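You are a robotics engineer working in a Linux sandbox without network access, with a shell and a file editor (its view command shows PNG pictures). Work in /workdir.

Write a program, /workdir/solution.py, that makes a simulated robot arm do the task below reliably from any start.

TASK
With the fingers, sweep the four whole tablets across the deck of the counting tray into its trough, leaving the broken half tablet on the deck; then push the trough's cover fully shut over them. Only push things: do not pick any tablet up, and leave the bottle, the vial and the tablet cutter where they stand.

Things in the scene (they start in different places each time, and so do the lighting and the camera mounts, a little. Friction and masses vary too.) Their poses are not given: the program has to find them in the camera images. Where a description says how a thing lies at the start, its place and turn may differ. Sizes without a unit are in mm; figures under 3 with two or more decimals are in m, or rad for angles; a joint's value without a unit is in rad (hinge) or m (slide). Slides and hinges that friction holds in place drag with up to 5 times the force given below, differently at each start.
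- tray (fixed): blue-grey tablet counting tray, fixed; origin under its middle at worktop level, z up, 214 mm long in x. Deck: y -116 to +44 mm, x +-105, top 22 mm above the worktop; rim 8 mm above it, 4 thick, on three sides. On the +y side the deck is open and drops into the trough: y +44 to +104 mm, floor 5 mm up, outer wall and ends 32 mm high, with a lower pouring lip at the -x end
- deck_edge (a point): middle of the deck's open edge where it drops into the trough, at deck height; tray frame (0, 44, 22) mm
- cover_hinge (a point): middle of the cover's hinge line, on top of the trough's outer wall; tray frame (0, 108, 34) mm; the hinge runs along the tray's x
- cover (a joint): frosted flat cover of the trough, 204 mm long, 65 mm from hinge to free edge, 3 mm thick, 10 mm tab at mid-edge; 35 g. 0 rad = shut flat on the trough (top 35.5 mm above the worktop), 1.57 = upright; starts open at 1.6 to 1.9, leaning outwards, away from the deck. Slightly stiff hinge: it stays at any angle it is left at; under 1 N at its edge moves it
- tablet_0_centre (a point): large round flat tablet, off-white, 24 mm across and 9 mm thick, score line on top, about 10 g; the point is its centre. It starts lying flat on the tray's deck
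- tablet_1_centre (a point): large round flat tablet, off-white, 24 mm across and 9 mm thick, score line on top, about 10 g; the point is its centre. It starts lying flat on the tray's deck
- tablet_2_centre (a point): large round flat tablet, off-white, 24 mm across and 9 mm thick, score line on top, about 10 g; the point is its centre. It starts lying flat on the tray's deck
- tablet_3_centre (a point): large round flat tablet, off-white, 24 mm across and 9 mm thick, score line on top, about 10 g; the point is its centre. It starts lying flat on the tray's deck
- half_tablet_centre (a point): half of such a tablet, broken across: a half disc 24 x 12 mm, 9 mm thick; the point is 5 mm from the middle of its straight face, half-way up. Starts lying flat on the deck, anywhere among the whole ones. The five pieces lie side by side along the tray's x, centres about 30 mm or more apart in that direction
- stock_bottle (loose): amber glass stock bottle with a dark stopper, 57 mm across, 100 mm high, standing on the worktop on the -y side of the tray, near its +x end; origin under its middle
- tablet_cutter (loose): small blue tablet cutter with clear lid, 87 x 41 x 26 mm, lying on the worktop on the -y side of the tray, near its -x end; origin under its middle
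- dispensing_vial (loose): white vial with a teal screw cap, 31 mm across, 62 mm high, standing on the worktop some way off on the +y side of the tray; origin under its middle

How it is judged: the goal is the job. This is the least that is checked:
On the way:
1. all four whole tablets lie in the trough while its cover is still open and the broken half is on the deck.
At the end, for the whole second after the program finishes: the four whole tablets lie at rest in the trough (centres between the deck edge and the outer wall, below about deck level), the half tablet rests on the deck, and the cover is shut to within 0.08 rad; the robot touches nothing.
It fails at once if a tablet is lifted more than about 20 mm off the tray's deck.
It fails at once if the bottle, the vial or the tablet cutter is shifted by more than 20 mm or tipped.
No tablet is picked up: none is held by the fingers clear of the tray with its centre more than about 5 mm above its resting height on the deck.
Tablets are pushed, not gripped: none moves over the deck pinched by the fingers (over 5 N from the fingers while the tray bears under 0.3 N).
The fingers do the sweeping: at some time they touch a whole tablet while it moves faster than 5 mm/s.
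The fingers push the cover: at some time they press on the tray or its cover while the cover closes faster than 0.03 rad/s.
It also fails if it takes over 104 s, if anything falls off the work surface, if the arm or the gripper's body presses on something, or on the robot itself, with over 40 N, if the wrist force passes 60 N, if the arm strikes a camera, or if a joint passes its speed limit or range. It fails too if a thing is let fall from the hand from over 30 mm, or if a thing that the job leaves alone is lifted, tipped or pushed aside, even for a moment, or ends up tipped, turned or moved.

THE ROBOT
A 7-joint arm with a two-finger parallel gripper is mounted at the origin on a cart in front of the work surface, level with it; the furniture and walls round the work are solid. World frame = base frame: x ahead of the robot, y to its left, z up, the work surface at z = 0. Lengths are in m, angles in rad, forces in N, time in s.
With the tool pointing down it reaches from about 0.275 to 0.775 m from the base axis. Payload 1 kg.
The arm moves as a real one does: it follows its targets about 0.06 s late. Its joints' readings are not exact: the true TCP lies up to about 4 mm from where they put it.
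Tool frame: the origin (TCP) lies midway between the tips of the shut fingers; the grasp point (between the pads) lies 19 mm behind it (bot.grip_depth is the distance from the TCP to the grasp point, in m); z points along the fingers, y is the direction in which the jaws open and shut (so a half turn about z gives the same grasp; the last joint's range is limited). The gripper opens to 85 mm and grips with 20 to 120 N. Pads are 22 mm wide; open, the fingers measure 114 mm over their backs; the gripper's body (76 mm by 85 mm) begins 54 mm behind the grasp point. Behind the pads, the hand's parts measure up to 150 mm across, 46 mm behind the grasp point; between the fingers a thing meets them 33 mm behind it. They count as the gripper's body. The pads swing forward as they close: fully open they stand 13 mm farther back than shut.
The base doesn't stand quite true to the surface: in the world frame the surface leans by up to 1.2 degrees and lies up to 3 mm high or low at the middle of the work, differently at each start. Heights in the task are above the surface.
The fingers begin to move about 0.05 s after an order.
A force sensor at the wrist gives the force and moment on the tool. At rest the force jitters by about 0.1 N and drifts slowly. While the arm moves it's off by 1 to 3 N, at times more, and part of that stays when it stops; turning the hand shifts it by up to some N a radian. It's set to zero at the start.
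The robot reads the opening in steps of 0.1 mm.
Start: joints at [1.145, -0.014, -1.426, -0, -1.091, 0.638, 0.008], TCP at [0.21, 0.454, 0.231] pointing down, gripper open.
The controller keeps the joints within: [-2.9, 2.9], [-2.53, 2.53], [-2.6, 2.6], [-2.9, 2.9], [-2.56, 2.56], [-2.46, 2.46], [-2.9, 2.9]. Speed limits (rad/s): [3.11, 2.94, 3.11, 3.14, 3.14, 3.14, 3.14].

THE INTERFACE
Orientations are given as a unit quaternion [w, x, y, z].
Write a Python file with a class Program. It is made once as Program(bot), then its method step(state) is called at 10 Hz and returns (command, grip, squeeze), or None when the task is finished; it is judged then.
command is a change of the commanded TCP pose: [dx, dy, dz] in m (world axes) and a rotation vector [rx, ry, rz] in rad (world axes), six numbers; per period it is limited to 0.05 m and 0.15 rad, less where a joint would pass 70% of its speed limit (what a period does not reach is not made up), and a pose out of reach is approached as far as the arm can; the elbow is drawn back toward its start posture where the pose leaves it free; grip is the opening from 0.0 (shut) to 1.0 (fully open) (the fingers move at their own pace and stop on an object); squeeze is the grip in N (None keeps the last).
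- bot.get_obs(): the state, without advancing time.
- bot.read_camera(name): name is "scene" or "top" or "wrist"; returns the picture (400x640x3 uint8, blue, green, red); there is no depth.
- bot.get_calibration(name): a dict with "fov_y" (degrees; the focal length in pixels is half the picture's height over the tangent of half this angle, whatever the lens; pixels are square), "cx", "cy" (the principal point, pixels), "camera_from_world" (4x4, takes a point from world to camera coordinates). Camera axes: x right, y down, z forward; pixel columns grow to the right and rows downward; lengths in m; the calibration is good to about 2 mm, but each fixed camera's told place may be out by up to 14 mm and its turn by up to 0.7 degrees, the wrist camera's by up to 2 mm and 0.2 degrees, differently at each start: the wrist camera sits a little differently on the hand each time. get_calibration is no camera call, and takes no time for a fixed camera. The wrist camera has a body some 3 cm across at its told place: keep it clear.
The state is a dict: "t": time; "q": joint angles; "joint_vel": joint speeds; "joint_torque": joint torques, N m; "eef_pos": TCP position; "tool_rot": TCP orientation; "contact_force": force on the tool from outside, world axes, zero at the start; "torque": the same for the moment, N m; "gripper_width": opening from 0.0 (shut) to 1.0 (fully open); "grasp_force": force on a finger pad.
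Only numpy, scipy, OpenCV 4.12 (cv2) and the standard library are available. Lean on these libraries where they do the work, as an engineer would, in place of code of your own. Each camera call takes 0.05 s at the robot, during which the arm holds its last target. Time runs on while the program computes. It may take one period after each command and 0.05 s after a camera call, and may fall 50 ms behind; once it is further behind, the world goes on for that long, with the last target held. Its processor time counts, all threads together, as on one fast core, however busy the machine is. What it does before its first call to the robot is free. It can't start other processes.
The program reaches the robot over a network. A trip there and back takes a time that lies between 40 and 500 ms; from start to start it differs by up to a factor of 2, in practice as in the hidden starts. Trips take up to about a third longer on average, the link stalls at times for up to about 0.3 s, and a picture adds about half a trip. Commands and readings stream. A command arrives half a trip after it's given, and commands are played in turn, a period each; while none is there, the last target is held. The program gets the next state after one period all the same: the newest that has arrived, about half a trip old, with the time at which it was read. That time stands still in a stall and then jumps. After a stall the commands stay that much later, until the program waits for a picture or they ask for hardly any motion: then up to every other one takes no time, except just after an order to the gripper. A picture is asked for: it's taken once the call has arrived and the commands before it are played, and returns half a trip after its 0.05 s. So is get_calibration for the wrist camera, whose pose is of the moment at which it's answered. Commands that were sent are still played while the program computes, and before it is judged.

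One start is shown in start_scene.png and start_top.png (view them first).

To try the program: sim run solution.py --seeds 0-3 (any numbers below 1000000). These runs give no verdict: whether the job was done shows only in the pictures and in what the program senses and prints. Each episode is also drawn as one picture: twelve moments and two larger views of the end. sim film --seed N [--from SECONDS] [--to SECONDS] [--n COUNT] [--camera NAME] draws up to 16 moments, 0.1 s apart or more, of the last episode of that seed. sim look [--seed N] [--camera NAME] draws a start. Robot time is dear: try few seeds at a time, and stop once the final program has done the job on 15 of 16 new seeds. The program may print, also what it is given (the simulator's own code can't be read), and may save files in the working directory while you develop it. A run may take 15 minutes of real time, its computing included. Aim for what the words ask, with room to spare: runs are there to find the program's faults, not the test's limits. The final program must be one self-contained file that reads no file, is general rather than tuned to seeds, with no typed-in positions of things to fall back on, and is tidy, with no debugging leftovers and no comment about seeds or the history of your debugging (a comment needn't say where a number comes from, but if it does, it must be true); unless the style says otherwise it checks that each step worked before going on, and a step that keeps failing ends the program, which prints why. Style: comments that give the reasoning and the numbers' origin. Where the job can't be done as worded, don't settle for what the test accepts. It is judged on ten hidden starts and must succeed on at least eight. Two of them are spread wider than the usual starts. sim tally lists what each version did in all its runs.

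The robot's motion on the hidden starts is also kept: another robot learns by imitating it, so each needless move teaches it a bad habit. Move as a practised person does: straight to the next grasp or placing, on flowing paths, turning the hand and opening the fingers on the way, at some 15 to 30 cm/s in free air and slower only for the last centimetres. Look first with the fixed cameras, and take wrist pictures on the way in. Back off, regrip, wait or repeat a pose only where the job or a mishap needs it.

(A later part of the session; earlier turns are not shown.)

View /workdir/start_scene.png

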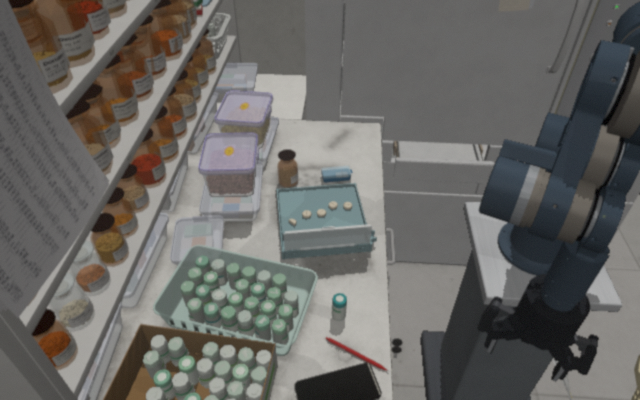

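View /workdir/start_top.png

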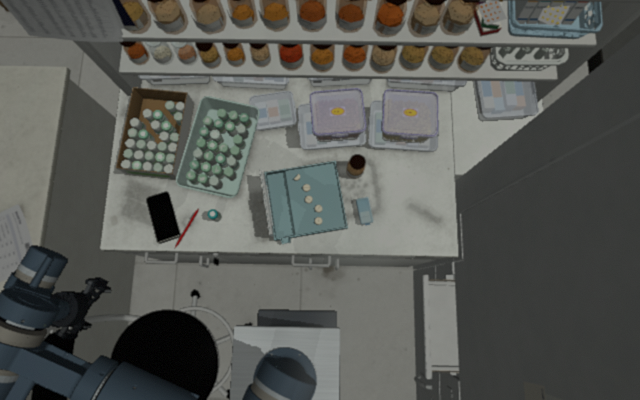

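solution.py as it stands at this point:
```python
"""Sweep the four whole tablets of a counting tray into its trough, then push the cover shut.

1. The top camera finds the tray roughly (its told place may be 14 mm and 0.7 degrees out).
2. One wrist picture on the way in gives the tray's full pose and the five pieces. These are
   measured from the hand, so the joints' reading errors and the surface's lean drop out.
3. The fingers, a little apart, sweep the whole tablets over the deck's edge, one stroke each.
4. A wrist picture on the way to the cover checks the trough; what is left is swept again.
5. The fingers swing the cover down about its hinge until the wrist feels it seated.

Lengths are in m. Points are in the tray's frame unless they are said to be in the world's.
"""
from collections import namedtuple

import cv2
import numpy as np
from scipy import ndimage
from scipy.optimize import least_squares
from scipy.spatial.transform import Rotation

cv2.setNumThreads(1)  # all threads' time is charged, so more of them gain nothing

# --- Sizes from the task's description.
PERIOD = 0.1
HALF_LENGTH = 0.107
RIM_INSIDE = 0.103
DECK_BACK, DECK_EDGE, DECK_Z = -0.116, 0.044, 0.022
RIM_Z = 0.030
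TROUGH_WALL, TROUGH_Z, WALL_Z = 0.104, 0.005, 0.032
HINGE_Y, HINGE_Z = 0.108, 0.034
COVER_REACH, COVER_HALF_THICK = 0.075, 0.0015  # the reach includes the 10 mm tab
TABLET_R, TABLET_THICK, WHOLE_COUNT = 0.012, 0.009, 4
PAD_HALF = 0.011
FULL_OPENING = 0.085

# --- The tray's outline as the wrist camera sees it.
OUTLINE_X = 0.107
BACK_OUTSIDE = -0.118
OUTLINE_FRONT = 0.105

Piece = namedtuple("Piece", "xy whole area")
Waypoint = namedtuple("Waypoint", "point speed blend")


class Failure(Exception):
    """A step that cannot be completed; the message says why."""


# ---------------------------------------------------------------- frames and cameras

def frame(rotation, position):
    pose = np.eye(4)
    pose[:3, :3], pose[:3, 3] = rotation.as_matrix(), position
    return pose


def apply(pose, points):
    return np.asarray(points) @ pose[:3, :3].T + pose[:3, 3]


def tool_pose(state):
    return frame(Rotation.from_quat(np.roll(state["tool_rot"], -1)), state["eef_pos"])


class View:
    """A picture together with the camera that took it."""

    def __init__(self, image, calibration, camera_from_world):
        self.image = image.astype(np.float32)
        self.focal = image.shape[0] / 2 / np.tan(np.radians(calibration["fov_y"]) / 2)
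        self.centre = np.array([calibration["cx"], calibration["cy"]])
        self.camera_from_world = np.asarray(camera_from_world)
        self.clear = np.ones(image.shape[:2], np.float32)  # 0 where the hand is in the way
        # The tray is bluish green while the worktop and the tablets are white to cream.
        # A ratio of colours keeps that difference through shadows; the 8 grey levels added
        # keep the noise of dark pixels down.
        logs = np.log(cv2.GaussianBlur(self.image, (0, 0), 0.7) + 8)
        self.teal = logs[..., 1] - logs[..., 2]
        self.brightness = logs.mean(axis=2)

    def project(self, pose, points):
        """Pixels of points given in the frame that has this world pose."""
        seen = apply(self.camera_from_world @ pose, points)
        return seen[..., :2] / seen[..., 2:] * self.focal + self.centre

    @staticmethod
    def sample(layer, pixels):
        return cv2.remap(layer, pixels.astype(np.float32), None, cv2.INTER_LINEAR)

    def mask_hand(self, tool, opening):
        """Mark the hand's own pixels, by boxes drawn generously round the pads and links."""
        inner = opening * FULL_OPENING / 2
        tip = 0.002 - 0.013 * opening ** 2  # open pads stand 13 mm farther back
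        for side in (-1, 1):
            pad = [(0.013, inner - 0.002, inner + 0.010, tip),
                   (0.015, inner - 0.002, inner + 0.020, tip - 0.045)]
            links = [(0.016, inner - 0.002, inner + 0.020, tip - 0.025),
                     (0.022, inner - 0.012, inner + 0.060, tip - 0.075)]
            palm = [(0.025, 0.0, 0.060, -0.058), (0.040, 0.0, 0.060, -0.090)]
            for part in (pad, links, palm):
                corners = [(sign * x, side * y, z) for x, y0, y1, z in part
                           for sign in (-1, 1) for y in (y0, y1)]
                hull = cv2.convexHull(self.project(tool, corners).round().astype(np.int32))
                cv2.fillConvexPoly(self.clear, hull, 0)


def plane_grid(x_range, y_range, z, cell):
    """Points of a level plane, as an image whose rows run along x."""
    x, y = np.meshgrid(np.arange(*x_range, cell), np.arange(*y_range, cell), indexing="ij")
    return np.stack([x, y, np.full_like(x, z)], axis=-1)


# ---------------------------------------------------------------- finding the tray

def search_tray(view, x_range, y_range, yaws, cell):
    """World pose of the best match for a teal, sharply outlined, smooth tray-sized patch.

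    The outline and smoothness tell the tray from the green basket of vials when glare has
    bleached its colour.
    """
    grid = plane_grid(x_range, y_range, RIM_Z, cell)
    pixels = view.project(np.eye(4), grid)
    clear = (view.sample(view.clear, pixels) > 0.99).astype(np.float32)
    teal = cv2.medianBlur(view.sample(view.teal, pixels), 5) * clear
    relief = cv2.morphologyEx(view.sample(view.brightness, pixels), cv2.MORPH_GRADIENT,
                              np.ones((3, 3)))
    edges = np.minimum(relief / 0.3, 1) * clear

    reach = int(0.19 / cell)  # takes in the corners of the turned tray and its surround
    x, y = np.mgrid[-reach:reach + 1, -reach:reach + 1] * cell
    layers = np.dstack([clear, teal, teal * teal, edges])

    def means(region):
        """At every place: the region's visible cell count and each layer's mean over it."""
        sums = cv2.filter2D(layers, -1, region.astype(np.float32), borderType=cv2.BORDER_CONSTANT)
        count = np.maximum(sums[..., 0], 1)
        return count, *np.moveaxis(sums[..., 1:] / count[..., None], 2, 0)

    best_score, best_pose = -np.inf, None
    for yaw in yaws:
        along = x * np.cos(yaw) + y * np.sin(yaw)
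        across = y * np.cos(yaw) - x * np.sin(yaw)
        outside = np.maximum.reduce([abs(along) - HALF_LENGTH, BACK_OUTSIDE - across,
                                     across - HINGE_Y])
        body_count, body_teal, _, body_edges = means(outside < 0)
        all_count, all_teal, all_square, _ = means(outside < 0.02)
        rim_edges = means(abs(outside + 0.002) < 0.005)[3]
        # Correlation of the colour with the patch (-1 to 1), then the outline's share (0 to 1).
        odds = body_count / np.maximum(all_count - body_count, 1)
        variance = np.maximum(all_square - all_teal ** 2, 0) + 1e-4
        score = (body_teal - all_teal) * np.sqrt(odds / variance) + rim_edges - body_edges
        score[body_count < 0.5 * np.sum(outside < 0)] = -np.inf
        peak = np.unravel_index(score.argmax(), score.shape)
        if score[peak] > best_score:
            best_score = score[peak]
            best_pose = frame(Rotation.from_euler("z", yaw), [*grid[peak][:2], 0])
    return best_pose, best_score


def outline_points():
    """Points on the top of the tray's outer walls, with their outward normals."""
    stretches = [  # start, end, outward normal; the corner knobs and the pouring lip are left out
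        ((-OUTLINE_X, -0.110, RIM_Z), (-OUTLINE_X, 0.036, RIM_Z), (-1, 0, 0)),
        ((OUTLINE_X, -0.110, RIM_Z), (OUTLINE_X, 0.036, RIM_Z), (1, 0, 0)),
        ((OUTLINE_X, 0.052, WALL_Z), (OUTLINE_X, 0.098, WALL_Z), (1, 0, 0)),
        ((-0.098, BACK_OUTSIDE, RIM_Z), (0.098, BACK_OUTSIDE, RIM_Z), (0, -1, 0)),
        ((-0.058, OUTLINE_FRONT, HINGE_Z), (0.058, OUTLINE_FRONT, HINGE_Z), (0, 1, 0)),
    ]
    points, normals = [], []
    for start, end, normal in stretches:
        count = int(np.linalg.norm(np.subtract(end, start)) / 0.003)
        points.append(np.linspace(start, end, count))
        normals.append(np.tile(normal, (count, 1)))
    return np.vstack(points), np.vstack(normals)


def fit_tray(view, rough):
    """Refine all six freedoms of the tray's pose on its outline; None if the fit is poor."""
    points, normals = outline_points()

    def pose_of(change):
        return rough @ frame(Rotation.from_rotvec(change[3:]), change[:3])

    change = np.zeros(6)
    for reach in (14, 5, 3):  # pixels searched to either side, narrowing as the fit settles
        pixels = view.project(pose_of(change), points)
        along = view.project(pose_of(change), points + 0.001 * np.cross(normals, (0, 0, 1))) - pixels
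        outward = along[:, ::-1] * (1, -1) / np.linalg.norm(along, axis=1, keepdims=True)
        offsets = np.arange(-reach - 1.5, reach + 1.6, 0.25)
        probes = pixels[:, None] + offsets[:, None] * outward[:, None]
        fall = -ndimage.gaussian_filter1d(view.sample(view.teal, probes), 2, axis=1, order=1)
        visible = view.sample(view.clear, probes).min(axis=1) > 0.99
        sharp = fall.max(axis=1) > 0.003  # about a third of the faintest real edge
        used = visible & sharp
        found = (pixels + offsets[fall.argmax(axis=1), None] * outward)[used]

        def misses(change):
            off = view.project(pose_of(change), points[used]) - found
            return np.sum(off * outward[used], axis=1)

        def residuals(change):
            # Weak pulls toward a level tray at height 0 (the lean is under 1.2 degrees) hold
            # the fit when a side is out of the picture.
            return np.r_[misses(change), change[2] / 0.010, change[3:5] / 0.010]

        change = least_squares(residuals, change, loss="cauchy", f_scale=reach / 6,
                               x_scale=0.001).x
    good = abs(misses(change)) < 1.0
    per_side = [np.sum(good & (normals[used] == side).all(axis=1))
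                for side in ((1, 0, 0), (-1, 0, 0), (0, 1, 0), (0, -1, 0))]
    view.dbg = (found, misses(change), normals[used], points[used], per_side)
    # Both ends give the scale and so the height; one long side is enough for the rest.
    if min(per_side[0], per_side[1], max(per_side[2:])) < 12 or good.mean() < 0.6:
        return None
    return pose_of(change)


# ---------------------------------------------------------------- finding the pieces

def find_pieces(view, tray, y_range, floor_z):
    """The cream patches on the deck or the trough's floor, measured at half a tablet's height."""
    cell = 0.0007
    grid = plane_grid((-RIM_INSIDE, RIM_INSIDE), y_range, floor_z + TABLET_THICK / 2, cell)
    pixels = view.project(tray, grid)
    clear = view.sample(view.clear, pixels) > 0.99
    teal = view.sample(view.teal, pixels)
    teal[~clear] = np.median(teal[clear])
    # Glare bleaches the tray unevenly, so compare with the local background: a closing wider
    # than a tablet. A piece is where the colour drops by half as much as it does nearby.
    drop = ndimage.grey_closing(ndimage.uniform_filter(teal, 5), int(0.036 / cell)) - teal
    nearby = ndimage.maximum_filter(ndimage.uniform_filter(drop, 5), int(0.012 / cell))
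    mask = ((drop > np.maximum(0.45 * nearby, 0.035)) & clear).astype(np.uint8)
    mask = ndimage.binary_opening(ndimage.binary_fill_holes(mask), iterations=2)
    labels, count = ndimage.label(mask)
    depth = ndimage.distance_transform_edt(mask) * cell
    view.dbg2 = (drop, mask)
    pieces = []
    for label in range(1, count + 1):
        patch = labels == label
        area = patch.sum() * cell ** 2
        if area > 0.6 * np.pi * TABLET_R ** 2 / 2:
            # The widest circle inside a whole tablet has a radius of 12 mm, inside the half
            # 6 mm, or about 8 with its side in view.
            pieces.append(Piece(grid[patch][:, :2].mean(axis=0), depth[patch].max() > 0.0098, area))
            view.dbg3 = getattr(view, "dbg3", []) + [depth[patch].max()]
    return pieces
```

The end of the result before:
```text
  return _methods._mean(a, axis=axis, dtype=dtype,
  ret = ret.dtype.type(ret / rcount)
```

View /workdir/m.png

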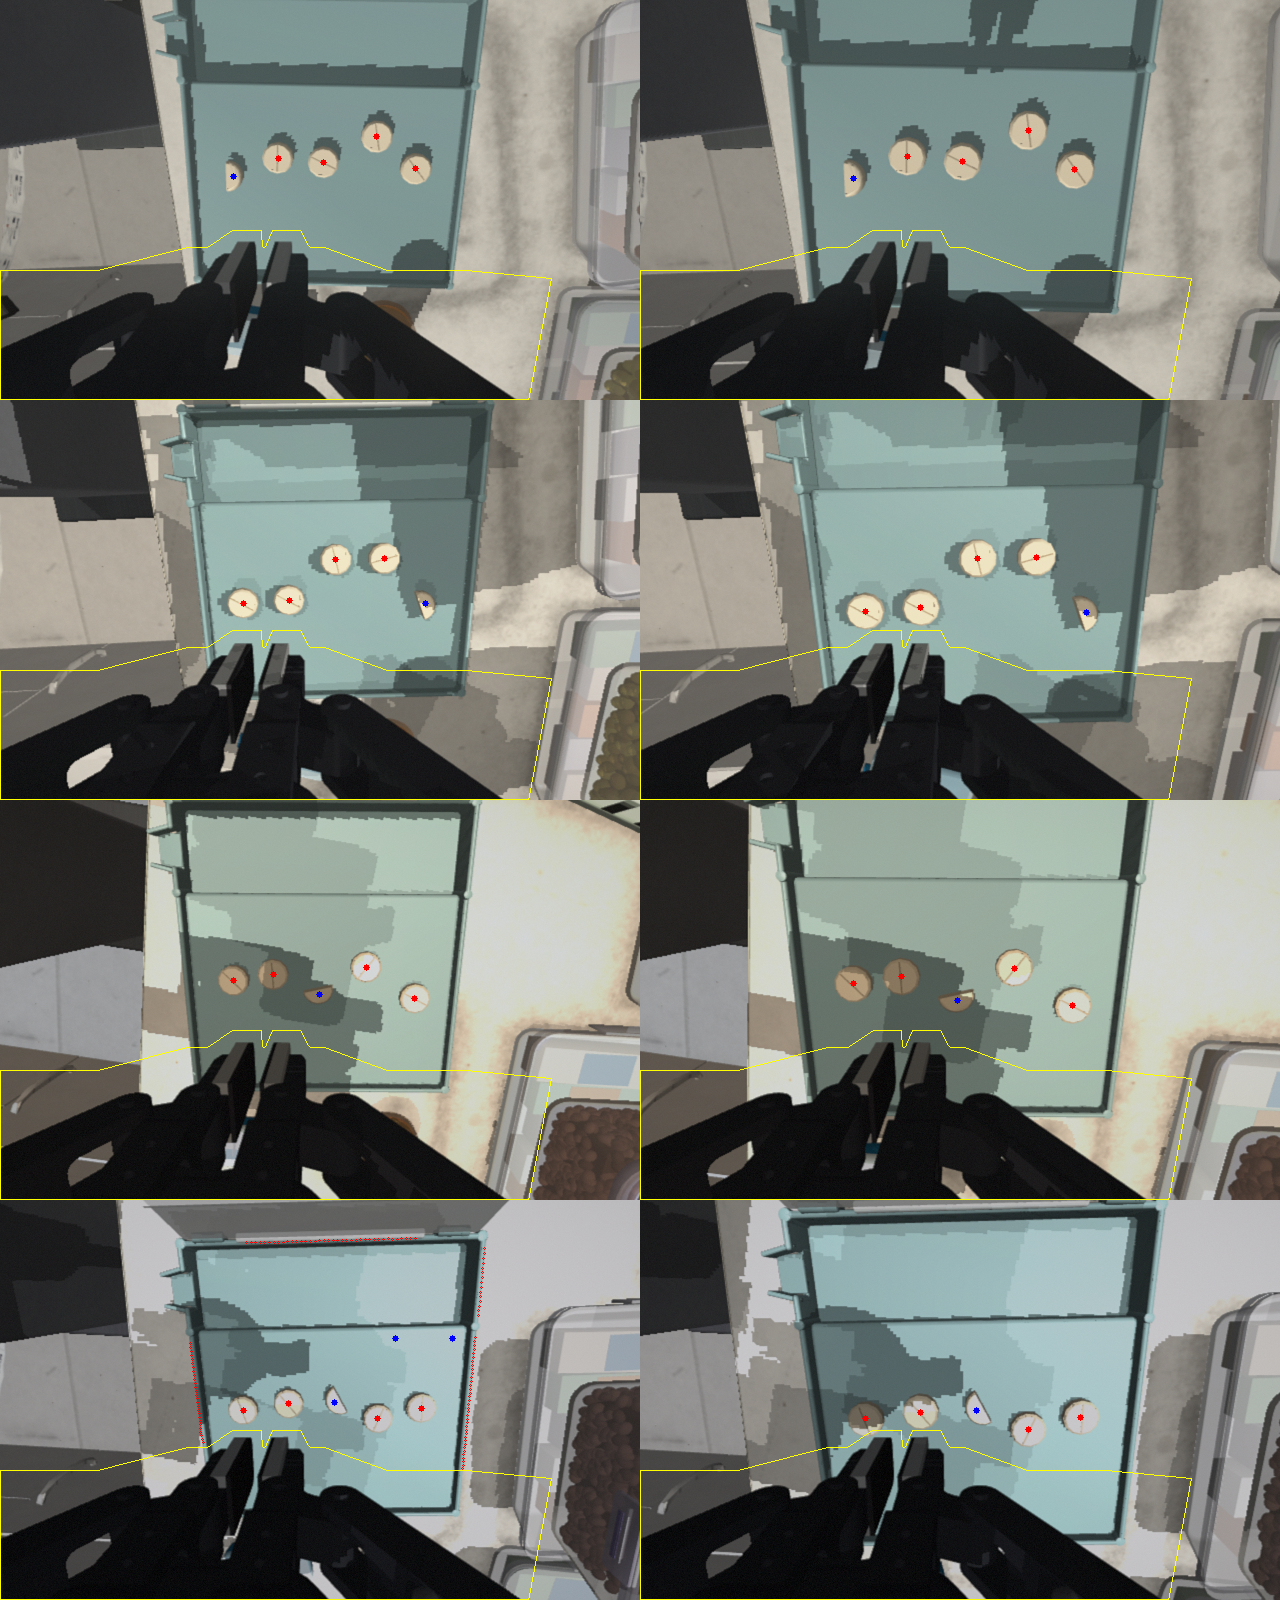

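```bash
cd /workdir; python3 - <<'E'
s=open('solution.py').read()
a=s.index('    def mask_hand(');b=s.index('def plane_grid')
s=s[:a].rstrip()+'\n\n\n'+s[b:]
s=s.replace('def __init__(self, image, calibration, camera_from_world):','def __init__(self, image, calibration, camera_from_world, hand=None):')
s=s.replace('''# 0 where the hand is in the way
''','''# 0 where the hand is in the way
        if hand is not None:
            cv2.fillPoly(self.clear, [np.array(hand)], 0)
''')
s=s.replace('''    grid = plane_grid(x_range, y_range, RIM_Z, cell)
    pixels = view.project(np.eye(4), grid)''','''    margin = int(0.15 / cell)  # so that a tray at the range's end is still seen whole
    widen = np.array([-margin, margin]) * cell
    grid = plane_grid(x_range + widen, y_range + widen, RIM_Z, cell)
    pixels = view.project(np.eye(4), grid)''')
s=s.replace('''        peak = np.unravel_index(score.argmax(), score.shape)
''','''        score = score[margin:-margin, margin:-margin]
        peak = np.unravel_index(score.argmax(), score.shape)
''').replace('[*grid[peak][:2], 0])','\n                              [*grid[margin:, margin:][peak][:2], 0])').replace('yaw), \n','yaw),\n')
s=s.replace('''return np.r_[misses(change), change[2] / 0.010, change[3:5] / 0.010]''','''return np.r_[misses(change), change / (0.05, 0.05, 0.01, 0.01, 0.01, 0.2)]''')
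s=s.replace('''Piece = namedtuple''','''# The hand's own outline in the wrist picture, traced in pixels with some 8 to spare.
OPEN_HAND = [(0, 300), (60, 295), (130, 245), (165, 250), (190, 310), (165, 360), (325, 355),
             (355, 325), (362, 248), (410, 248), (445, 305), (530, 315), (595, 400), (0, 400)]
SWEEPING_HAND = [(0, 335), (125, 282), (175, 282), (232, 231), (300, 231), (316, 250), (316, 282),
                 (360, 282), (530, 400), (0, 400)]

# --- Hand and motion.
SWEEP_OPENING = 0.1
SQUEEZE = 20
HAND_DOWN = Rotation.from_matrix([[0, 1, 0], [1, 0, 0], [0, 0, -1]])
SURVEY_POINT = np.array([0.010, -0.005, 0.190])
SWEEP_Z = DECK_Z + 0.004
HOP_Z = DECK_Z + TABLET_THICK + 0.012
RUN_UP = 0.009
STROKE_END_Y = DECK_EDGE + 0.001
OVER_COVER_Z = HINGE_Z + COVER_REACH + 0.016
PUSH_RADIUS = 0.050
FREE_SPEED, HOP_SPEED, PUSH_SPEED, SEATING_SPEED = 0.28, 0.20, 0.09, 0.02
ACCELERATION = 0.7
BUMP_FORCE = 15
ATTEMPTS = 3

Piece = namedtuple''')
s+='''

# ---------------------------------------------------------------- planning

def rounded_path(start, waypoints):
    """Points about 0.5 mm apart through the waypoints, corners rounded, with speed limits."""
    corners = np.array([start] + [w.point for w in waypoints], float)
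    legs = np.diff(corners, axis=0)
    lengths = np.maximum(np.linalg.norm(legs, axis=1), 1e-9)
    points, limits = [corners[:1]], [[0.0]]

    def add_curve(control, end, speed):
        begin = points[-1][-1]
        size = np.linalg.norm(control - begin) + np.linalg.norm(end - control)
        if size > 1e-5:
            u = np.linspace(0, 1, int(size / 0.0005) + 3)[1:, None]
            points.append((1 - u) ** 2 * begin + 2 * u * (1 - u) * control + u ** 2 * end)
            limits.append(np.full(len(u), speed))

    for i, waypoint in enumerate(waypoints):
        corner, last = corners[i + 1], i + 1 == len(waypoints)
        cut = 0 if last else min(waypoint.blend, lengths[i] / 2, lengths[i + 1] / 2)
        entry = corner - cut * legs[i] / lengths[i]
        add_curve((points[-1][-1] + entry) / 2, entry, waypoint.speed)
        if not last:
            add_curve(corner, corner + cut * legs[i + 1] / lengths[i + 1],
                      max(waypoint.speed, waypoints[i + 1].speed))
    return np.vstack(points), np.concatenate(limits)


def timed_path(start, waypoints):
    """The path from rest to rest, one point a period, and the share of it done at each."""
    points, speed = rounded_path(start, waypoints)
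    if len(points) < 3:
        return points[-1:], [1.0]
    steps = np.diff(points, axis=0)
    ds = np.linalg.norm(steps, axis=1)
    curvature = np.linalg.norm(np.diff(steps / ds[:, None], axis=0), axis=1) / ds[1:]
    speed[1:-1] = np.minimum(speed[1:-1], np.sqrt(ACCELERATION / (curvature + 1e-9)))
    speed[-1] = 0
    # No point may be faster than can be reached from, or braked to, any other point's limit.
    distance = np.r_[0, np.cumsum(ds)]
    gain = 2 * ACCELERATION * distance
    reachable = np.minimum.accumulate(speed ** 2 - gain) + gain
    brakeable = np.minimum.accumulate((speed ** 2 + gain)[::-1])[::-1] - gain
    speed = np.sqrt(np.maximum(np.minimum(reachable, brakeable), 0))
    time = np.r_[0, np.cumsum(2 * ds / (speed[1:] + speed[:-1]))]
    ticks = np.linspace(0, time[-1], int(np.ceil(time[-1] / PERIOD)) + 1)[1:]
    path = np.column_stack([np.interp(ticks, time, axis) for axis in points.T])
    return path, np.interp(ticks, time, distance / distance[-1])


def plan_stroke(tablet, others):
    """Where the fingers land behind a tablet and where they stop at the deck's edge.

    Pieces lie as little as 30 mm apart, which leaves 5 mm beside a straight stroke. So the
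    stroke slants by up to 8 degrees where that gives a neighbour or the rim a wider berth.
    """
    def stroke(slant):
        heading = np.array([np.tan(slant), 1.0])
        return (tablet - heading * (TABLET_R + PAD_HALF + RUN_UP),
                tablet + heading * (STROKE_END_Y - tablet[1]))

    def merit(slant):
        lane = np.linspace(*stroke(slant), 40)
        gaps = [RIM_INSIDE - TABLET_R - abs(lane[:, 0]).max()]
        gaps += [np.linalg.norm(lane - other, axis=1).min() - 2 * TABLET_R for other in others]
        return min(*gaps, 0.010) - 0.005 * abs(slant)  # 10 mm is berth enough

    return stroke(max(np.radians(np.arange(-8, 9)), key=merit))


def sweep_waypoints(pieces, hand_x):
    """One flowing path of strokes, from the end of the row nearer to the hand."""
    tablets = sorted((p for p in pieces if p.whole), key=lambda p: p.xy[0])
    if abs(tablets[-1].xy[0] - hand_x) < abs(tablets[0].xy[0] - hand_x):
        tablets.reverse()
    on_deck, waypoints = list(pieces), []
    for tablet in tablets:
        on_deck = [p for p in on_deck if p is not tablet]
        start, end = plan_stroke(tablet.xy, [p.xy for p in on_deck])
        start[1] = max(start[1], DECK_BACK + PAD_HALF + 0.005)
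        if waypoints:  # back out of the last stroke, rising over the pieces
            x, y, _ = waypoints[-1].point
            waypoints.append(Waypoint((x, y - 0.016, HOP_Z), HOP_SPEED, 0.010))
        waypoints += [Waypoint((*start, HOP_Z), HOP_SPEED if waypoints else FREE_SPEED, 0.010),
                      Waypoint((*start, SWEEP_Z), PUSH_SPEED, 0.005),
                      Waypoint((*end, SWEEP_Z), PUSH_SPEED, 0.004)]
    return waypoints


def cover_contact(angle):
    """The TCP when the pads' leading corners touch the cover's back at PUSH_RADIUS."""
    cos, sin = np.cos(angle), np.sin(angle)
    return np.array([0.0, HINGE_Y - PUSH_RADIUS * cos + COVER_HALF_THICK * sin + PAD_HALF,
                     HINGE_Z + PUSH_RADIUS * sin + COVER_HALF_THICK * cos])


def cover_waypoints():
    """Over the open cover, down behind it, then round its hinge until it is nearly shut."""
    upright = cover_contact(np.pi / 2)
    # Clear of the tab by 8 mm even if the cover leans to 2.0 rad (it starts at 1.9 at most).
    behind_y = HINGE_Y - COVER_REACH * np.cos(2.0) + PAD_HALF + 0.008
    waypoints = [Waypoint((0, behind_y, OVER_COVER_Z), FREE_SPEED, 0.015),
                 Waypoint((0, behind_y, upright[2]), HOP_SPEED, 0.012)]
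    waypoints += [Waypoint(cover_contact(angle), PUSH_SPEED, 0.010)
                  for angle in np.linspace(np.pi / 2, 0.25, 8)]
    return waypoints + [Waypoint(cover_contact(0.08), SEATING_SPEED * 2, 0)]


# ---------------------------------------------------------------- the program

class Program:
    def __init__(self, bot):
        self.bot = bot
        self.state = None
        self.target = None  # the commanded TCP pose in the world: commands are changes of it
        self.tray = None  # the tray's pose in the world
        self.grip = 1.0
        self.commands = self.run()

    def step(self, state):
        self.state = state
        try:
            return next(self.commands, None)
        except Failure as failure:
            print(f"Giving up: {failure}")
            return None

    def run(self):
        self.target = tool_pose(self.state)
        self.lens = self.bot.get_calibration("wrist")
        self.camera_from_tool = np.asarray(self.lens["camera_from_world"]) @ self.target
        self.locate_tray()
        yield from self.sweep_tablets()
        yield from self.shut_cover()
        print("Done: four whole tablets in the trough, cover shut.")

    # ---- moving

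    def position(self):
        return apply(np.linalg.inv(self.tray), self.target[:3, 3])

    def command(self, pose):
        turn = Rotation.from_matrix(pose[:3, :3] @ self.target[:3, :3].T).as_rotvec()
        shift = pose[:3, 3] - self.target[:3, 3]
        self.target = pose
        return np.r_[shift, turn], self.grip, SQUEEZE

    def follow(self, waypoints, force_limit=np.inf):
        """Run through the waypoints, squaring the hand to the tray; False if it bumped."""
        begin = Rotation.from_matrix(self.target[:3, :3])
        turn = (Rotation.from_matrix(self.tray[:3, :3]) * HAND_DOWN * begin.inv()).as_rotvec()
        rest = np.array(self.state["contact_force"])
        for point, share in zip(*timed_path(self.position(), waypoints)):
            if np.linalg.norm(self.state["contact_force"] - rest) > force_limit:
                return False
            turned = Rotation.from_rotvec(turn * min(1.0, share * self.hurry)) * begin
            yield self.command(frame(turned, apply(self.tray, point)))
        return True
    hurry = 1.0

    # ---- looking

    def locate_tray(self):
        calibration = self.bot.get_calibration("top")
        for _ in range(ATTEMPTS):
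            view = View(self.bot.read_camera("top"), calibration, calibration["camera_from_world"])
            self.tray, score = search_tray(view, (0.40, 0.72), (-0.36, 0.30),
                                           np.radians(np.arange(-40, 41, 5)), 0.006)
            if score > 0.8:
                return
        raise Failure("the top camera does not show the tray")

    def wrist_view(self, hand):
        yield self.command(self.target)  # one period for the arm's lag to die out
        image = self.bot.read_camera("wrist")
        self.state = self.bot.get_obs()
        camera_from_world = self.camera_from_tool @ np.linalg.inv(tool_pose(self.state))
        return View(image, self.lens, camera_from_world, hand)

    def survey(self):
        """Measure the tray from above; return the pieces on its deck and in its trough."""
        self.grip = 1.0
        for attempt in range(ATTEMPTS):
            point = SURVEY_POINT + attempt * np.array([0.015, -0.010, 0.010])
            yield from self.follow([Waypoint(point, FREE_SPEED, 0)])
            view = yield from self.wrist_view(OPEN_HAND)
            x, y = self.tray[:2, 3]
            yaw = np.arctan2(self.tray[1, 0], self.tray[0, 0])
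            rough, _ = search_tray(view, (x - 0.05, x + 0.05), (y - 0.05, y + 0.05),
                                   yaw + np.radians([-6, -3, 0, 3, 6]), 0.004)
            tray = fit_tray(view, rough)
            self.tray = rough if tray is None else tray
            if tray is not None:
                deck = find_pieces(view, tray, (DECK_BACK + 0.004, DECK_EDGE), DECK_Z)
                return deck
        raise Failure("the wrist camera cannot make out the tray and its five pieces")

    # ---- the job

    def sweep_tablets(self):
        deck = yield from self.survey()
        self.grip = SWEEP_OPENING
        waypoints = sweep_waypoints(deck, 1.0)
        x = waypoints[-1].point[0]
        waypoints += [Waypoint((x, STROKE_END_Y, HOP_Z), HOP_SPEED, 0.02),
                      Waypoint((x / 3, DECK_EDGE, OVER_COVER_Z), FREE_SPEED, 0)]
        if not (yield from self.follow(waypoints, BUMP_FORCE)):
            raise Failure("bump")
        view = yield from self.wrist_view(SWEEPING_HAND)

    def shut_cover(self):
        yield from self.follow(cover_waypoints(), 25)
        rest = self.state["contact_force"][2]
        for i in range(35):
            if self.state["contact_force"][2] > 14:
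                break
            yield self.command(frame(Rotation.from_matrix(self.target[:3, :3]), self.target[:3, 3] - (0, 0, 0.0003)))
        yield from self.follow([Waypoint(self.position() + (0, 0, 0.05), HOP_SPEED, 0)])
'''
open('solution.py','w').write(s)
E
cat > dev_tail.py <<'E'

import pickle,time as _time
np.set_printoptions(precision=2,suppress=True,linewidth=170)
_P=Program
class Program(_P):
    def __init__(s,bot):
        super().__init__(bot); s.log=[]; s.views=[]; s.marks=[]
    def wrist_view(s,hand):
        v=yield from super().wrist_view(hand)
        s.views.append(dict(image=v.image.astype('u1'),lens=s.lens,cfw=v.camera_from_world,open=hand is OPEN_HAND,tray=s.tray.copy(),t=s.state['t']))
        return v
    def shut_cover(s):
        s.marks.append(len(s.log)); yield from super().shut_cover()
    def step(s,st):
        r=super().step(st)
        s.log.append((st['t'],*st['eef_pos'],*s.target[:3,3],*st['contact_force'],st['gripper_width']))
        if r is None:
            n=f'd/r_{_time.time():.0f}_{s.tray[0,3]*1e3:.0f}_{s.tray[1,3]*1e3:.0f}.pkl'
            pickle.dump(dict(log=np.array(s.log),views=s.views,tray=s.tray,marks=s.marks),open(n,'wb'))
            print(n,s.tray[:3,3]*1e3,Rotation.from_matrix(s.tray[:3,:3]).as_euler('xyz',degrees=True))
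        return r
E
cat solution.py dev_tail.py > dev.py; sim run dev.py --seeds 0,24
```

```text
seed 0: ran (21.8 s, 0.22 s of it while the program computed)
  peaks (forces smoothed over 0.04 s; joint_speed as a share of its limit): {'wrist_N': 17.75, 'joint_speed': 0.23}
  printed:
    Done: four whole tablets in the trough, cover shut.
    d/r_1799215675_540_-36.pkl [540.2  -36.34   9.02] [  1.51  -0.06 -10.99]
seed 24: ran (22.93 s, 0.21 s of it while the program computed)
  peaks (forces smoothed over 0.04 s; joint_speed as a share of its limit): {'wrist_N': 22.34, 'joint_speed': 0.27}
  printed:
    Done: four whole tablets in the trough, cover shut.
    d/r_1799215676_544_-98.pkl [544.31 -98.29   5.49] [ 1.62 -1.15  4.35]
seed 0 drawn, picture: /workdir/pics/film_8_0.png
seed 24 drawn, picture: /workdir/pics/film_8_24.png
2 run
```

View /workdir/pics/film_8_0.png

```bash
cd /workdir; cat > t5.py <<'E'
import cv2,numpy as np,glob,pickle,time,sys
import solution
from solution import *
np.set_printoptions(precision=2,suppress=True,linewidth=170)
out=[]
for f in sorted(glob.glob('d/r_*'))[-int(sys.argv[1]):]:
  D=pickle.load(open(f,'rb'));row=[];print(f)
  for w in D['views'][:2]:
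    im=w['image'];v=View(im,w['lens'],w['cfw'],OPEN_HAND if w['open'] else SWEEPING_HAND)
    T=fit_tray(v,D['tray'])
    found,m,n,p,ps=v.dbg
    if T is None: print('FAIL');T=D['tray']
    P=find_pieces(v,T,(-.112,.044),DECK_Z)
    Q=find_pieces(v,T,(.044,.104),TROUGH_Z)
    print('  ',np.array(ps),T[:3,3]*1e3,Rotation.from_matrix(T[:3,:3]).as_euler('xyz',degrees=True),np.median(abs(m)).round(2))
    print('  ',[(np.round(q.xy*1e3,1).tolist(),int(q.whole),round(q.area*1e6)) for q in P+Q])
    im=im.copy();cv2.drawContours(im,cv2.findContours((v.clear<.5).astype('u1'),0,1)[0],-1,(0,255,255))
    for q,mm in zip(found,m): cv2.circle(im,tuple(q.round().astype(int)),1,(0,0,255) if abs(mm)<1 else (255,0,0))
    for S,z in((P,.0265),(Q,.0095)):
      for q in S: cv2.circle(im,tuple(v.project(T,[*q.xy,z]).round().astype(int)),3,(0,0,255) if q.whole else (255,0,0),-1)
    row.append(im)
  out.append(np.hstack((row*2)[:2]))
  if len(sys.argv)>2:
    L=D['log'];Ti=np.linalg.inv(D['tray']);k=D['marks'][0]
    print(np.c_[L[:,0],apply(Ti,L[:,1:4])*1e3,apply(Ti,L[:,4:7])*1e3,L[:,7:10]][k+10:])
    print('sweepF',abs(L[:k,7:10]).max(0))
cv2.imwrite('m.png',np.vstack(out[-4:]))
E
python3 t5.py 2 v
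```

View /workdir/m.png

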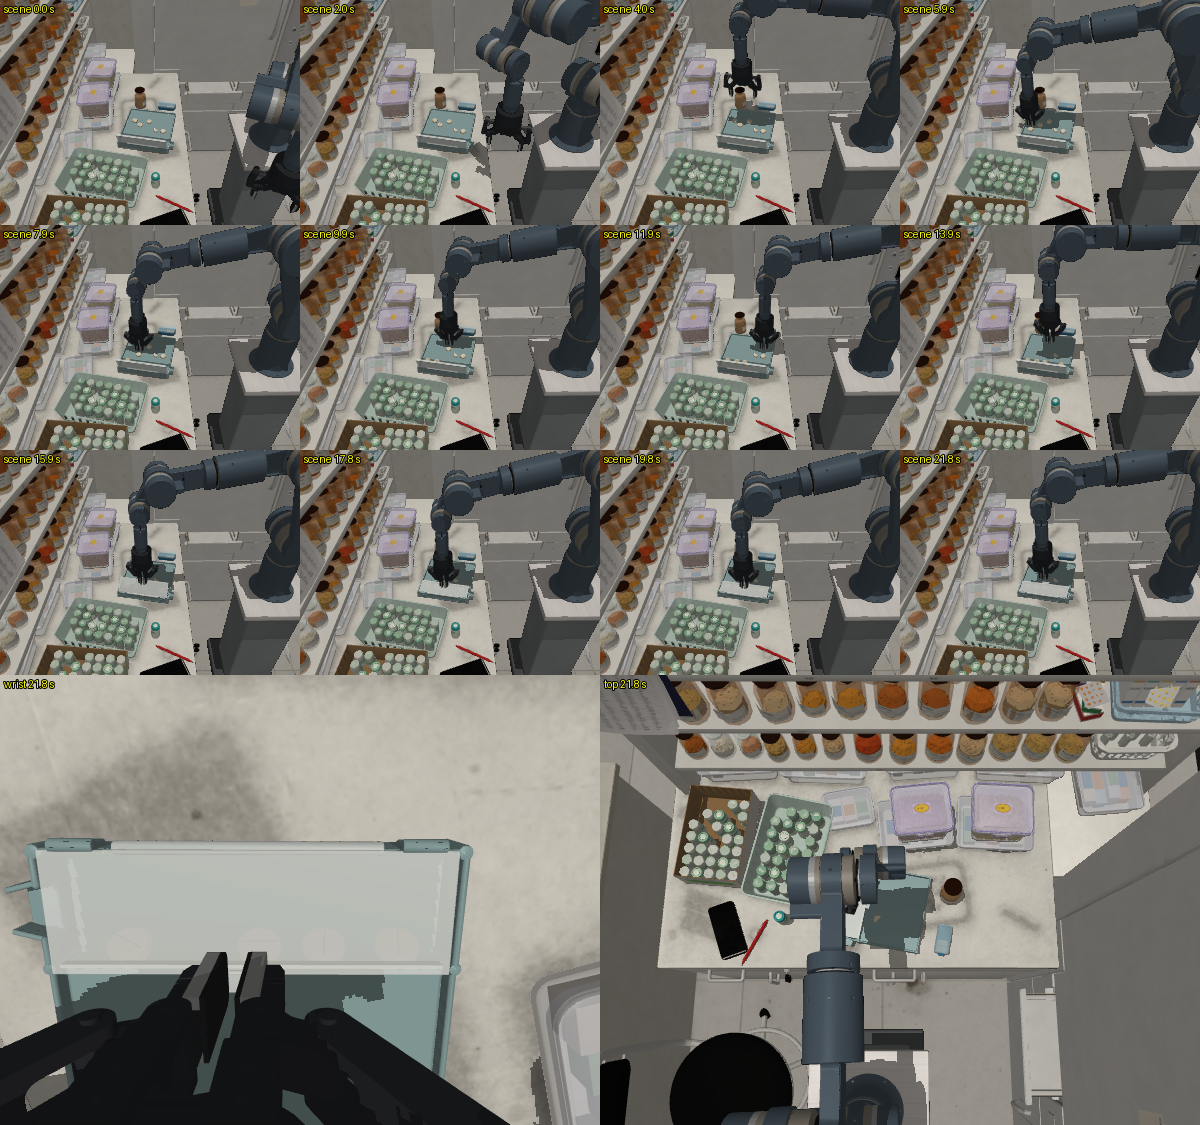

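```text
d/r_1799215675_540_-36.pkl
   [47 33 38 50] [540.18 -36.33   9.07] [  1.54  -0.1  -10.99] 0.24
   [([-69.8, 7.9], 1, 491), ([-35.8, 8.8], 0, 281), ([1.8, -42.3], 1, 502), ([37.6, -13.5], 1, 475), ([68.4, -37.2], 1, 490)]
   [51 18 38  0] [539.38 -36.2    8.  ] [  0.64  -0.07 -11.09] 0.02
   [([-70.4, 51.2], 1, 364), ([2.6, 51.2], 1, 348), ([38.9, 51.2], 1, 352), ([80.3, 51.4], 1, 371)]
[[ 14.78  -1.7  154.94 121.73   0.   152.68  85.24   0.4    0.46   1.2 ]
 [ 14.88  -0.51 158.84 116.13   0.   143.43  84.    -0.71  -0.1    0.49]
 [ 14.97   2.14 159.91 105.17   0.   134.56  84.    -0.16   0.59   0.58]
 [ 15.07  -0.66 158.22  90.79   0.   125.7   84.    -0.48   0.94  -0.26]
 [ 15.18  -2.63 152.84  82.76   0.   116.84  83.76  -0.52   1.19  -0.04]
 [ 15.28  -1.25 143.21  80.08   0.   108.07  82.59  -0.73   1.97   0.57]
 [ 15.38  -0.07 133.46  81.87   0.    99.64  79.88  -0.47   0.96  -0.53]
 [ 15.47   0.58 124.35  83.67   0.    91.82  75.73  -0.29   1.28  -0.97]
 [ 15.57   0.74 115.49  84.07   0.    84.86  70.26  -0.23   1.28  -0.58]
 [ 15.68   0.72 106.73  82.86   0.    78.98  63.65   0.83   1.71  -0.69]
 [ 15.78   0.67  98.32  79.93   0.    74.37  56.09   0.32   1.71   0.41]
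 [ 15.88   0.44  90.47  75.55   0.    71.13  47.85   0.99   0.4    2.03]
 [ 15.97  -0.46  83.43  69.98   0.    69.82  42.22   0.84   1.     1.1 ]
 [ 16.07  -0.47  77.87  64.57   0.    69.28  39.49  -0.6    0.62   1.75]
 [ 16.18   0.15  73.78  58.21  -0.    69.27  39.19  -1.31  -0.14   2.47]
 [ 16.27   0.56  70.85  49.45  -0.    69.26  38.89   0.05  -1.4    1.83]
 [ 16.38   0.02  69.45  42.52  -0.    69.26  38.59  -0.04  -1.54   1.21]
 [ 16.48  -0.22  69.15  39.69  -0.    69.25  38.29   0.1   -0.9    1.36]
 [ 16.57  -0.18  69.16  39.53  -0.    69.24  37.99  -0.23  -0.86   1.52]
 [ 16.68  -0.14  69.18  39.53  -0.    69.23  37.69  -0.5   -0.81   1.68]
 [ 16.77   0.02  69.22  39.53  -0.    69.22  37.39  -1.2   -0.22   1.53]
 [ 16.88   0.06  69.22  39.29  -0.    69.22  37.09  -1.35  -0.32   1.68]
 [ 16.98   0.28  69.26  38.87  -0.    69.21  36.79  -1.57  -0.31   1.64]
 [ 17.07   0.29  69.23  38.4   -0.    69.2   36.49  -1.29  -0.61   1.7 ]
 [ 17.18   0.29  69.23  37.95  -0.    69.19  36.19  -0.85  -0.72   1.81]
 [ 17.27   0.29  69.22  37.68  -0.    69.18  35.89  -0.87  -0.9    1.67]
 [ 17.38   0.3   69.2   37.4   -0.    69.18  35.59  -0.75  -1.19   1.67]
 [ 17.48   0.3   69.2   37.08  -0.    69.17  35.29  -0.75  -0.81   1.69]
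 [ 17.57   0.29  69.18  36.77  -0.    69.16  34.99  -0.98  -1.21   1.69]
 [ 17.68   0.29  69.18  36.47  -0.01  69.15  34.69  -0.71  -1.25   1.55]
 [ 17.77   0.28  69.17  36.17  -0.01  69.15  34.39  -0.45  -1.12   1.7 ]
 [ 17.88   0.28  69.15  35.87  -0.01  69.14  34.09  -0.53  -1.25   1.54]
 [ 17.98   0.27  69.14  35.57  -0.01  69.13  33.79  -0.63  -1.13   1.89]
 [ 18.07   0.27  69.13  35.26  -0.01  69.12  33.49  -0.29  -1.16   1.85]
 [ 18.18   0.26  69.12  34.96  -0.01  69.11  33.19  -0.15  -1.21   1.53]
 [ 18.27   0.22  69.27  34.65  -0.01  69.11  32.89  -0.42  -1.29   1.59]
 [ 18.38   0.18  69.43  34.35  -0.01  69.1   32.59  -0.33  -1.15   1.85]
 [ 18.48   0.17  69.42  34.05  -0.01  69.09  32.29  -0.08  -1.49   1.72]
 [ 18.57   0.18  69.41  33.76  -0.01  69.08  31.99  -0.24  -1.39   1.99]
 [ 18.68   0.16  69.39  33.45  -0.01  69.07  31.69   0.01  -1.43   1.82]
 [ 18.77   0.15  69.39  33.14  -0.01  69.07  31.39  -0.26  -1.49   1.67]
 [ 18.88   0.13  69.38  32.84  -0.01  69.06  31.09  -0.2   -1.42   1.57]
 [ 18.98   0.14  69.36  32.55  -0.01  69.05  30.79  -0.37  -2.05   2.11]
 [ 19.07   0.15  69.34  32.35  -0.01  69.04  30.49  -0.28  -2.68   3.29]
 [ 19.18   0.17  69.34  32.19  -0.01  69.03  30.19  -0.68  -2.59   4.76]
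 [ 19.27   0.18  69.32  32.01  -0.01  69.03  29.89  -1.21  -3.2    6.6 ]
 [ 19.38   0.2   69.32  31.9   -0.01  69.02  29.59  -1.64  -3.51   7.89]
 [ 19.48   0.2   69.32  31.79  -0.01  69.01  29.29  -1.93  -3.9    9.21]
 [ 19.57   0.22  69.3   31.69  -0.01  69.    28.99  -2.13  -4.03  11.08]
 [ 19.68   0.23  69.31  31.6   -0.01  69.    31.78  -2.72  -4.53  12.64]
 [ 19.77   0.25  69.3   31.53  -0.01  69.    40.11  -3.33  -4.64  14.45]
 [ 19.88   0.24  69.3   31.44  -0.01  69.    53.99  -3.84  -4.94  16.29]
 [ 19.98   0.26  69.3   31.41  -0.01  69.    67.88  -3.78  -5.12  16.76]
 [ 20.07   0.24  69.24  31.44  -0.01  69.    76.21  -2.15  -2.85  13.13]
 [ 20.18  -3.05  68.88  34.57  -0.01  69.    78.99  -0.26  -0.31  -0.8 ]
 [ 20.27  -4.45  68.8   48.92  -0.01  69.    78.99  -0.29  -0.65  -0.7 ]]
sweepF [2.1  2.18 4.55]
d/r_1799215676_544_-98.pkl
   [45 37 38 50] [544.32 -98.31   5.45] [ 1.6  -1.15  4.35] 0.04
   [([-72.4, -19.4], 1, 499), ([-35.3, -14.5], 1, 488), ([1.9, -13.9], 0, 266), ([36.2, -28.3], 1, 490), ([70.7, -19.9], 1, 487), ([92.6, 2.6], 0, 848), ([50.1, 79.7], 0, 359), ([82.2, 51.2], 0, 354)]
   [52 18 38  0] [542.79 -97.75   3.34] [ 0.97 -1.15  4.32] 0.02
   [([2.8, -13.3], 0, 201), ([-74.8, 51.5], 1, 377), ([-37.0, 51.6], 1, 368), ([35.8, 51.7], 1, 376), ([42.8, 89.1], 0, 350), ([63.5, 52.1], 1, 394)]
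[[ 15.58  -7.47 140.13 123.81   0.   152.71  85.25   0.44   0.75  -0.01]
 [ 15.69  -3.62 154.07 122.85   0.   143.45  84.     0.45   0.87   0.42]
 [ 15.79  -1.39 159.59 119.18  -0.   134.59  84.    -0.5    0.27   1.14]
 [ 15.89   2.95 159.75 109.96   0.   125.72  84.     0.93  -0.53   0.75]
 [ 15.98   0.88 158.91  95.8    0.   116.86  83.76   0.29  -0.48  -0.59]
 [ 16.09  -2.18 155.67  84.3    0.   108.09  82.59  -0.46   0.19  -0.38]
 [ 16.18  -1.51 147.53  82.89   0.    99.66  79.89  -0.06   0.11  -0.11]
 [ 16.28  -1.05 136.97  83.25   0.    91.84  75.74   0.07   1.34   1.18]
 [ 16.38  -1.05 127.51  83.53   0.    84.87  70.27  -0.23   1.4    1.42]
 [ 16.48  -1.17 118.51  83.39   0.    78.99  63.65   0.1    0.86   1.49]
 [ 16.58  -1.11 109.65  82.64   0.    74.37  56.1   -1.01   0.81   1.43]
 [ 16.69  -1.01 100.35  80.37   0.    71.13  47.86  -1.92   1.36   0.76]
 [ 16.78   0.    92.89  77.43   0.    69.82  42.23  -1.45   1.02   0.52]
 [ 16.88   1.71  85.49  73.59   0.    69.28  39.49  -0.57   0.48   0.53]
 [ 16.98   3.17  79.11  68.33  -0.01  69.27  39.19  -1.12  -1.13   1.25]
 [ 17.09   2.71  73.81  59.51  -0.01  69.26  38.89   0.69  -0.48   1.51]
 [ 17.18   1.55  71.02  51.63  -0.02  69.25  38.59   0.88  -0.77   1.95]
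 [ 17.29   0.33  69.19  43.54  -0.02  69.25  38.29   0.51  -0.97   1.18]
 [ 17.39  -0.26  69.    39.82  -0.03  69.24  37.99   0.38  -1.16   0.98]
 [ 17.49  -0.31  69.24  39.27  -0.04  69.23  37.69  -0.04  -1.01   1.34]
 [ 17.59  -0.27  69.43  39.27  -0.04  69.22  37.39  -0.03  -0.92   0.8 ]
 [ 17.69  -0.11  69.52  39.24  -0.05  69.21  37.09  -0.36  -0.85   0.89]
 [ 17.79   0.31  69.58  39.27  -0.05  69.2   36.79  -0.31   0.03   0.69]
 [ 17.88   0.33  69.59  39.07  -0.06  69.19  36.49  -0.51  -0.22   1.18]
 [ 17.98   0.35  69.56  38.85  -0.07  69.19  36.19  -0.66  -0.62   1.35]
 [ 18.09   0.36  69.54  38.54  -0.07  69.18  35.89  -0.53  -0.92   1.56]
 [ 18.18   0.37  69.53  38.02  -0.08  69.17  35.59  -0.37  -1.09   1.36]
 [ 18.28   0.36  69.51  37.58  -0.08  69.16  35.29   0.16  -1.09   1.32]
 [ 18.39   0.34  69.49  37.22  -0.09  69.15  34.99   0.1   -1.09   1.67]
 [ 18.48   0.32  69.49  36.95  -0.1   69.14  34.69   0.2   -1.29   1.64]
 [ 18.59   0.31  69.49  36.62  -0.1   69.14  34.39   0.38  -1.1    1.55]
 [ 18.69   0.28  69.46  36.31  -0.11  69.13  34.09   0.53  -1.11   1.34]
 [ 18.79   0.27  69.47  36.    -0.11  69.12  33.79   0.48  -1.1    1.72]
 [ 18.88   0.25  69.46  35.73  -0.12  69.11  33.49   0.81  -1.09   1.37]
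 [ 18.98   0.23  69.45  35.43  -0.13  69.1   33.19   0.89  -1.18   1.33]
 [ 19.09   0.21  69.45  35.09  -0.13  69.09  32.89   0.74  -1.11   1.37]
 [ 19.18   0.19  69.44  34.82  -0.14  69.08  32.6    0.95  -0.87   1.77]
 [ 19.28   0.17  69.43  34.51  -0.14  69.08  32.3    0.79  -1.14   1.33]
 [ 19.39   0.14  69.41  34.18  -0.15  69.07  32.     0.87  -1.21   1.54]
 [ 19.48   0.11  69.4   33.9   -0.16  69.06  31.7    0.75  -1.05   1.59]
 [ 19.59   0.1   69.31  33.58  -0.16  69.05  31.4    0.98  -0.     1.7 ]
 [ 19.68   0.13  69.29  33.36  -0.17  69.04  31.1    0.97   0.27   2.55]
 [ 19.78   0.14  69.28  33.17  -0.17  69.03  30.8    0.47   0.04   3.38]
 [ 19.88   0.16  69.24  32.98  -0.18  69.03  30.5    0.32  -0.03   4.99]
 [ 19.98   0.18  69.25  32.82  -0.19  69.02  30.2   -0.02  -0.08   7.12]
 [ 20.09   0.19  69.23  32.68  -0.19  69.01  29.9   -0.77  -0.08   8.4 ]
 [ 20.18   0.19  69.23  32.58  -0.2   69.    29.6   -0.98  -0.31  10.07]
 [ 20.29   0.21  69.22  32.5   -0.2   68.99  29.3   -1.49  -0.49  11.88]
 [ 20.38   0.22  69.22  32.41  -0.21  68.98  29.    -1.91  -0.22  13.42]
 [ 20.49   0.24  69.21  32.34  -0.21  68.98  31.78  -2.41  -0.23  15.31]
 [ 20.59   0.26  69.2   32.25  -0.21  68.98  40.11  -2.77  -0.21  17.1 ]
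 [ 20.69   0.26  69.21  32.18  -0.21  68.98  54.    -3.5   -0.36  19.09]
 [ 20.78   0.27  69.19  32.09  -0.21  68.98  67.88  -3.8   -0.56  20.33]
 [ 20.88   0.28  69.19  32.01  -0.21  68.98  76.21  -4.38  -0.52  22.44]
 [ 20.99   0.29  69.19  32.01  -0.21  68.98  79.    -4.03  -0.41  22.45]
 [ 21.08  -0.19  69.26  32.78  -0.21  68.98  79.     1.65  -0.17   0.42]]
sweepF [1.6  1.23 1.48]
```

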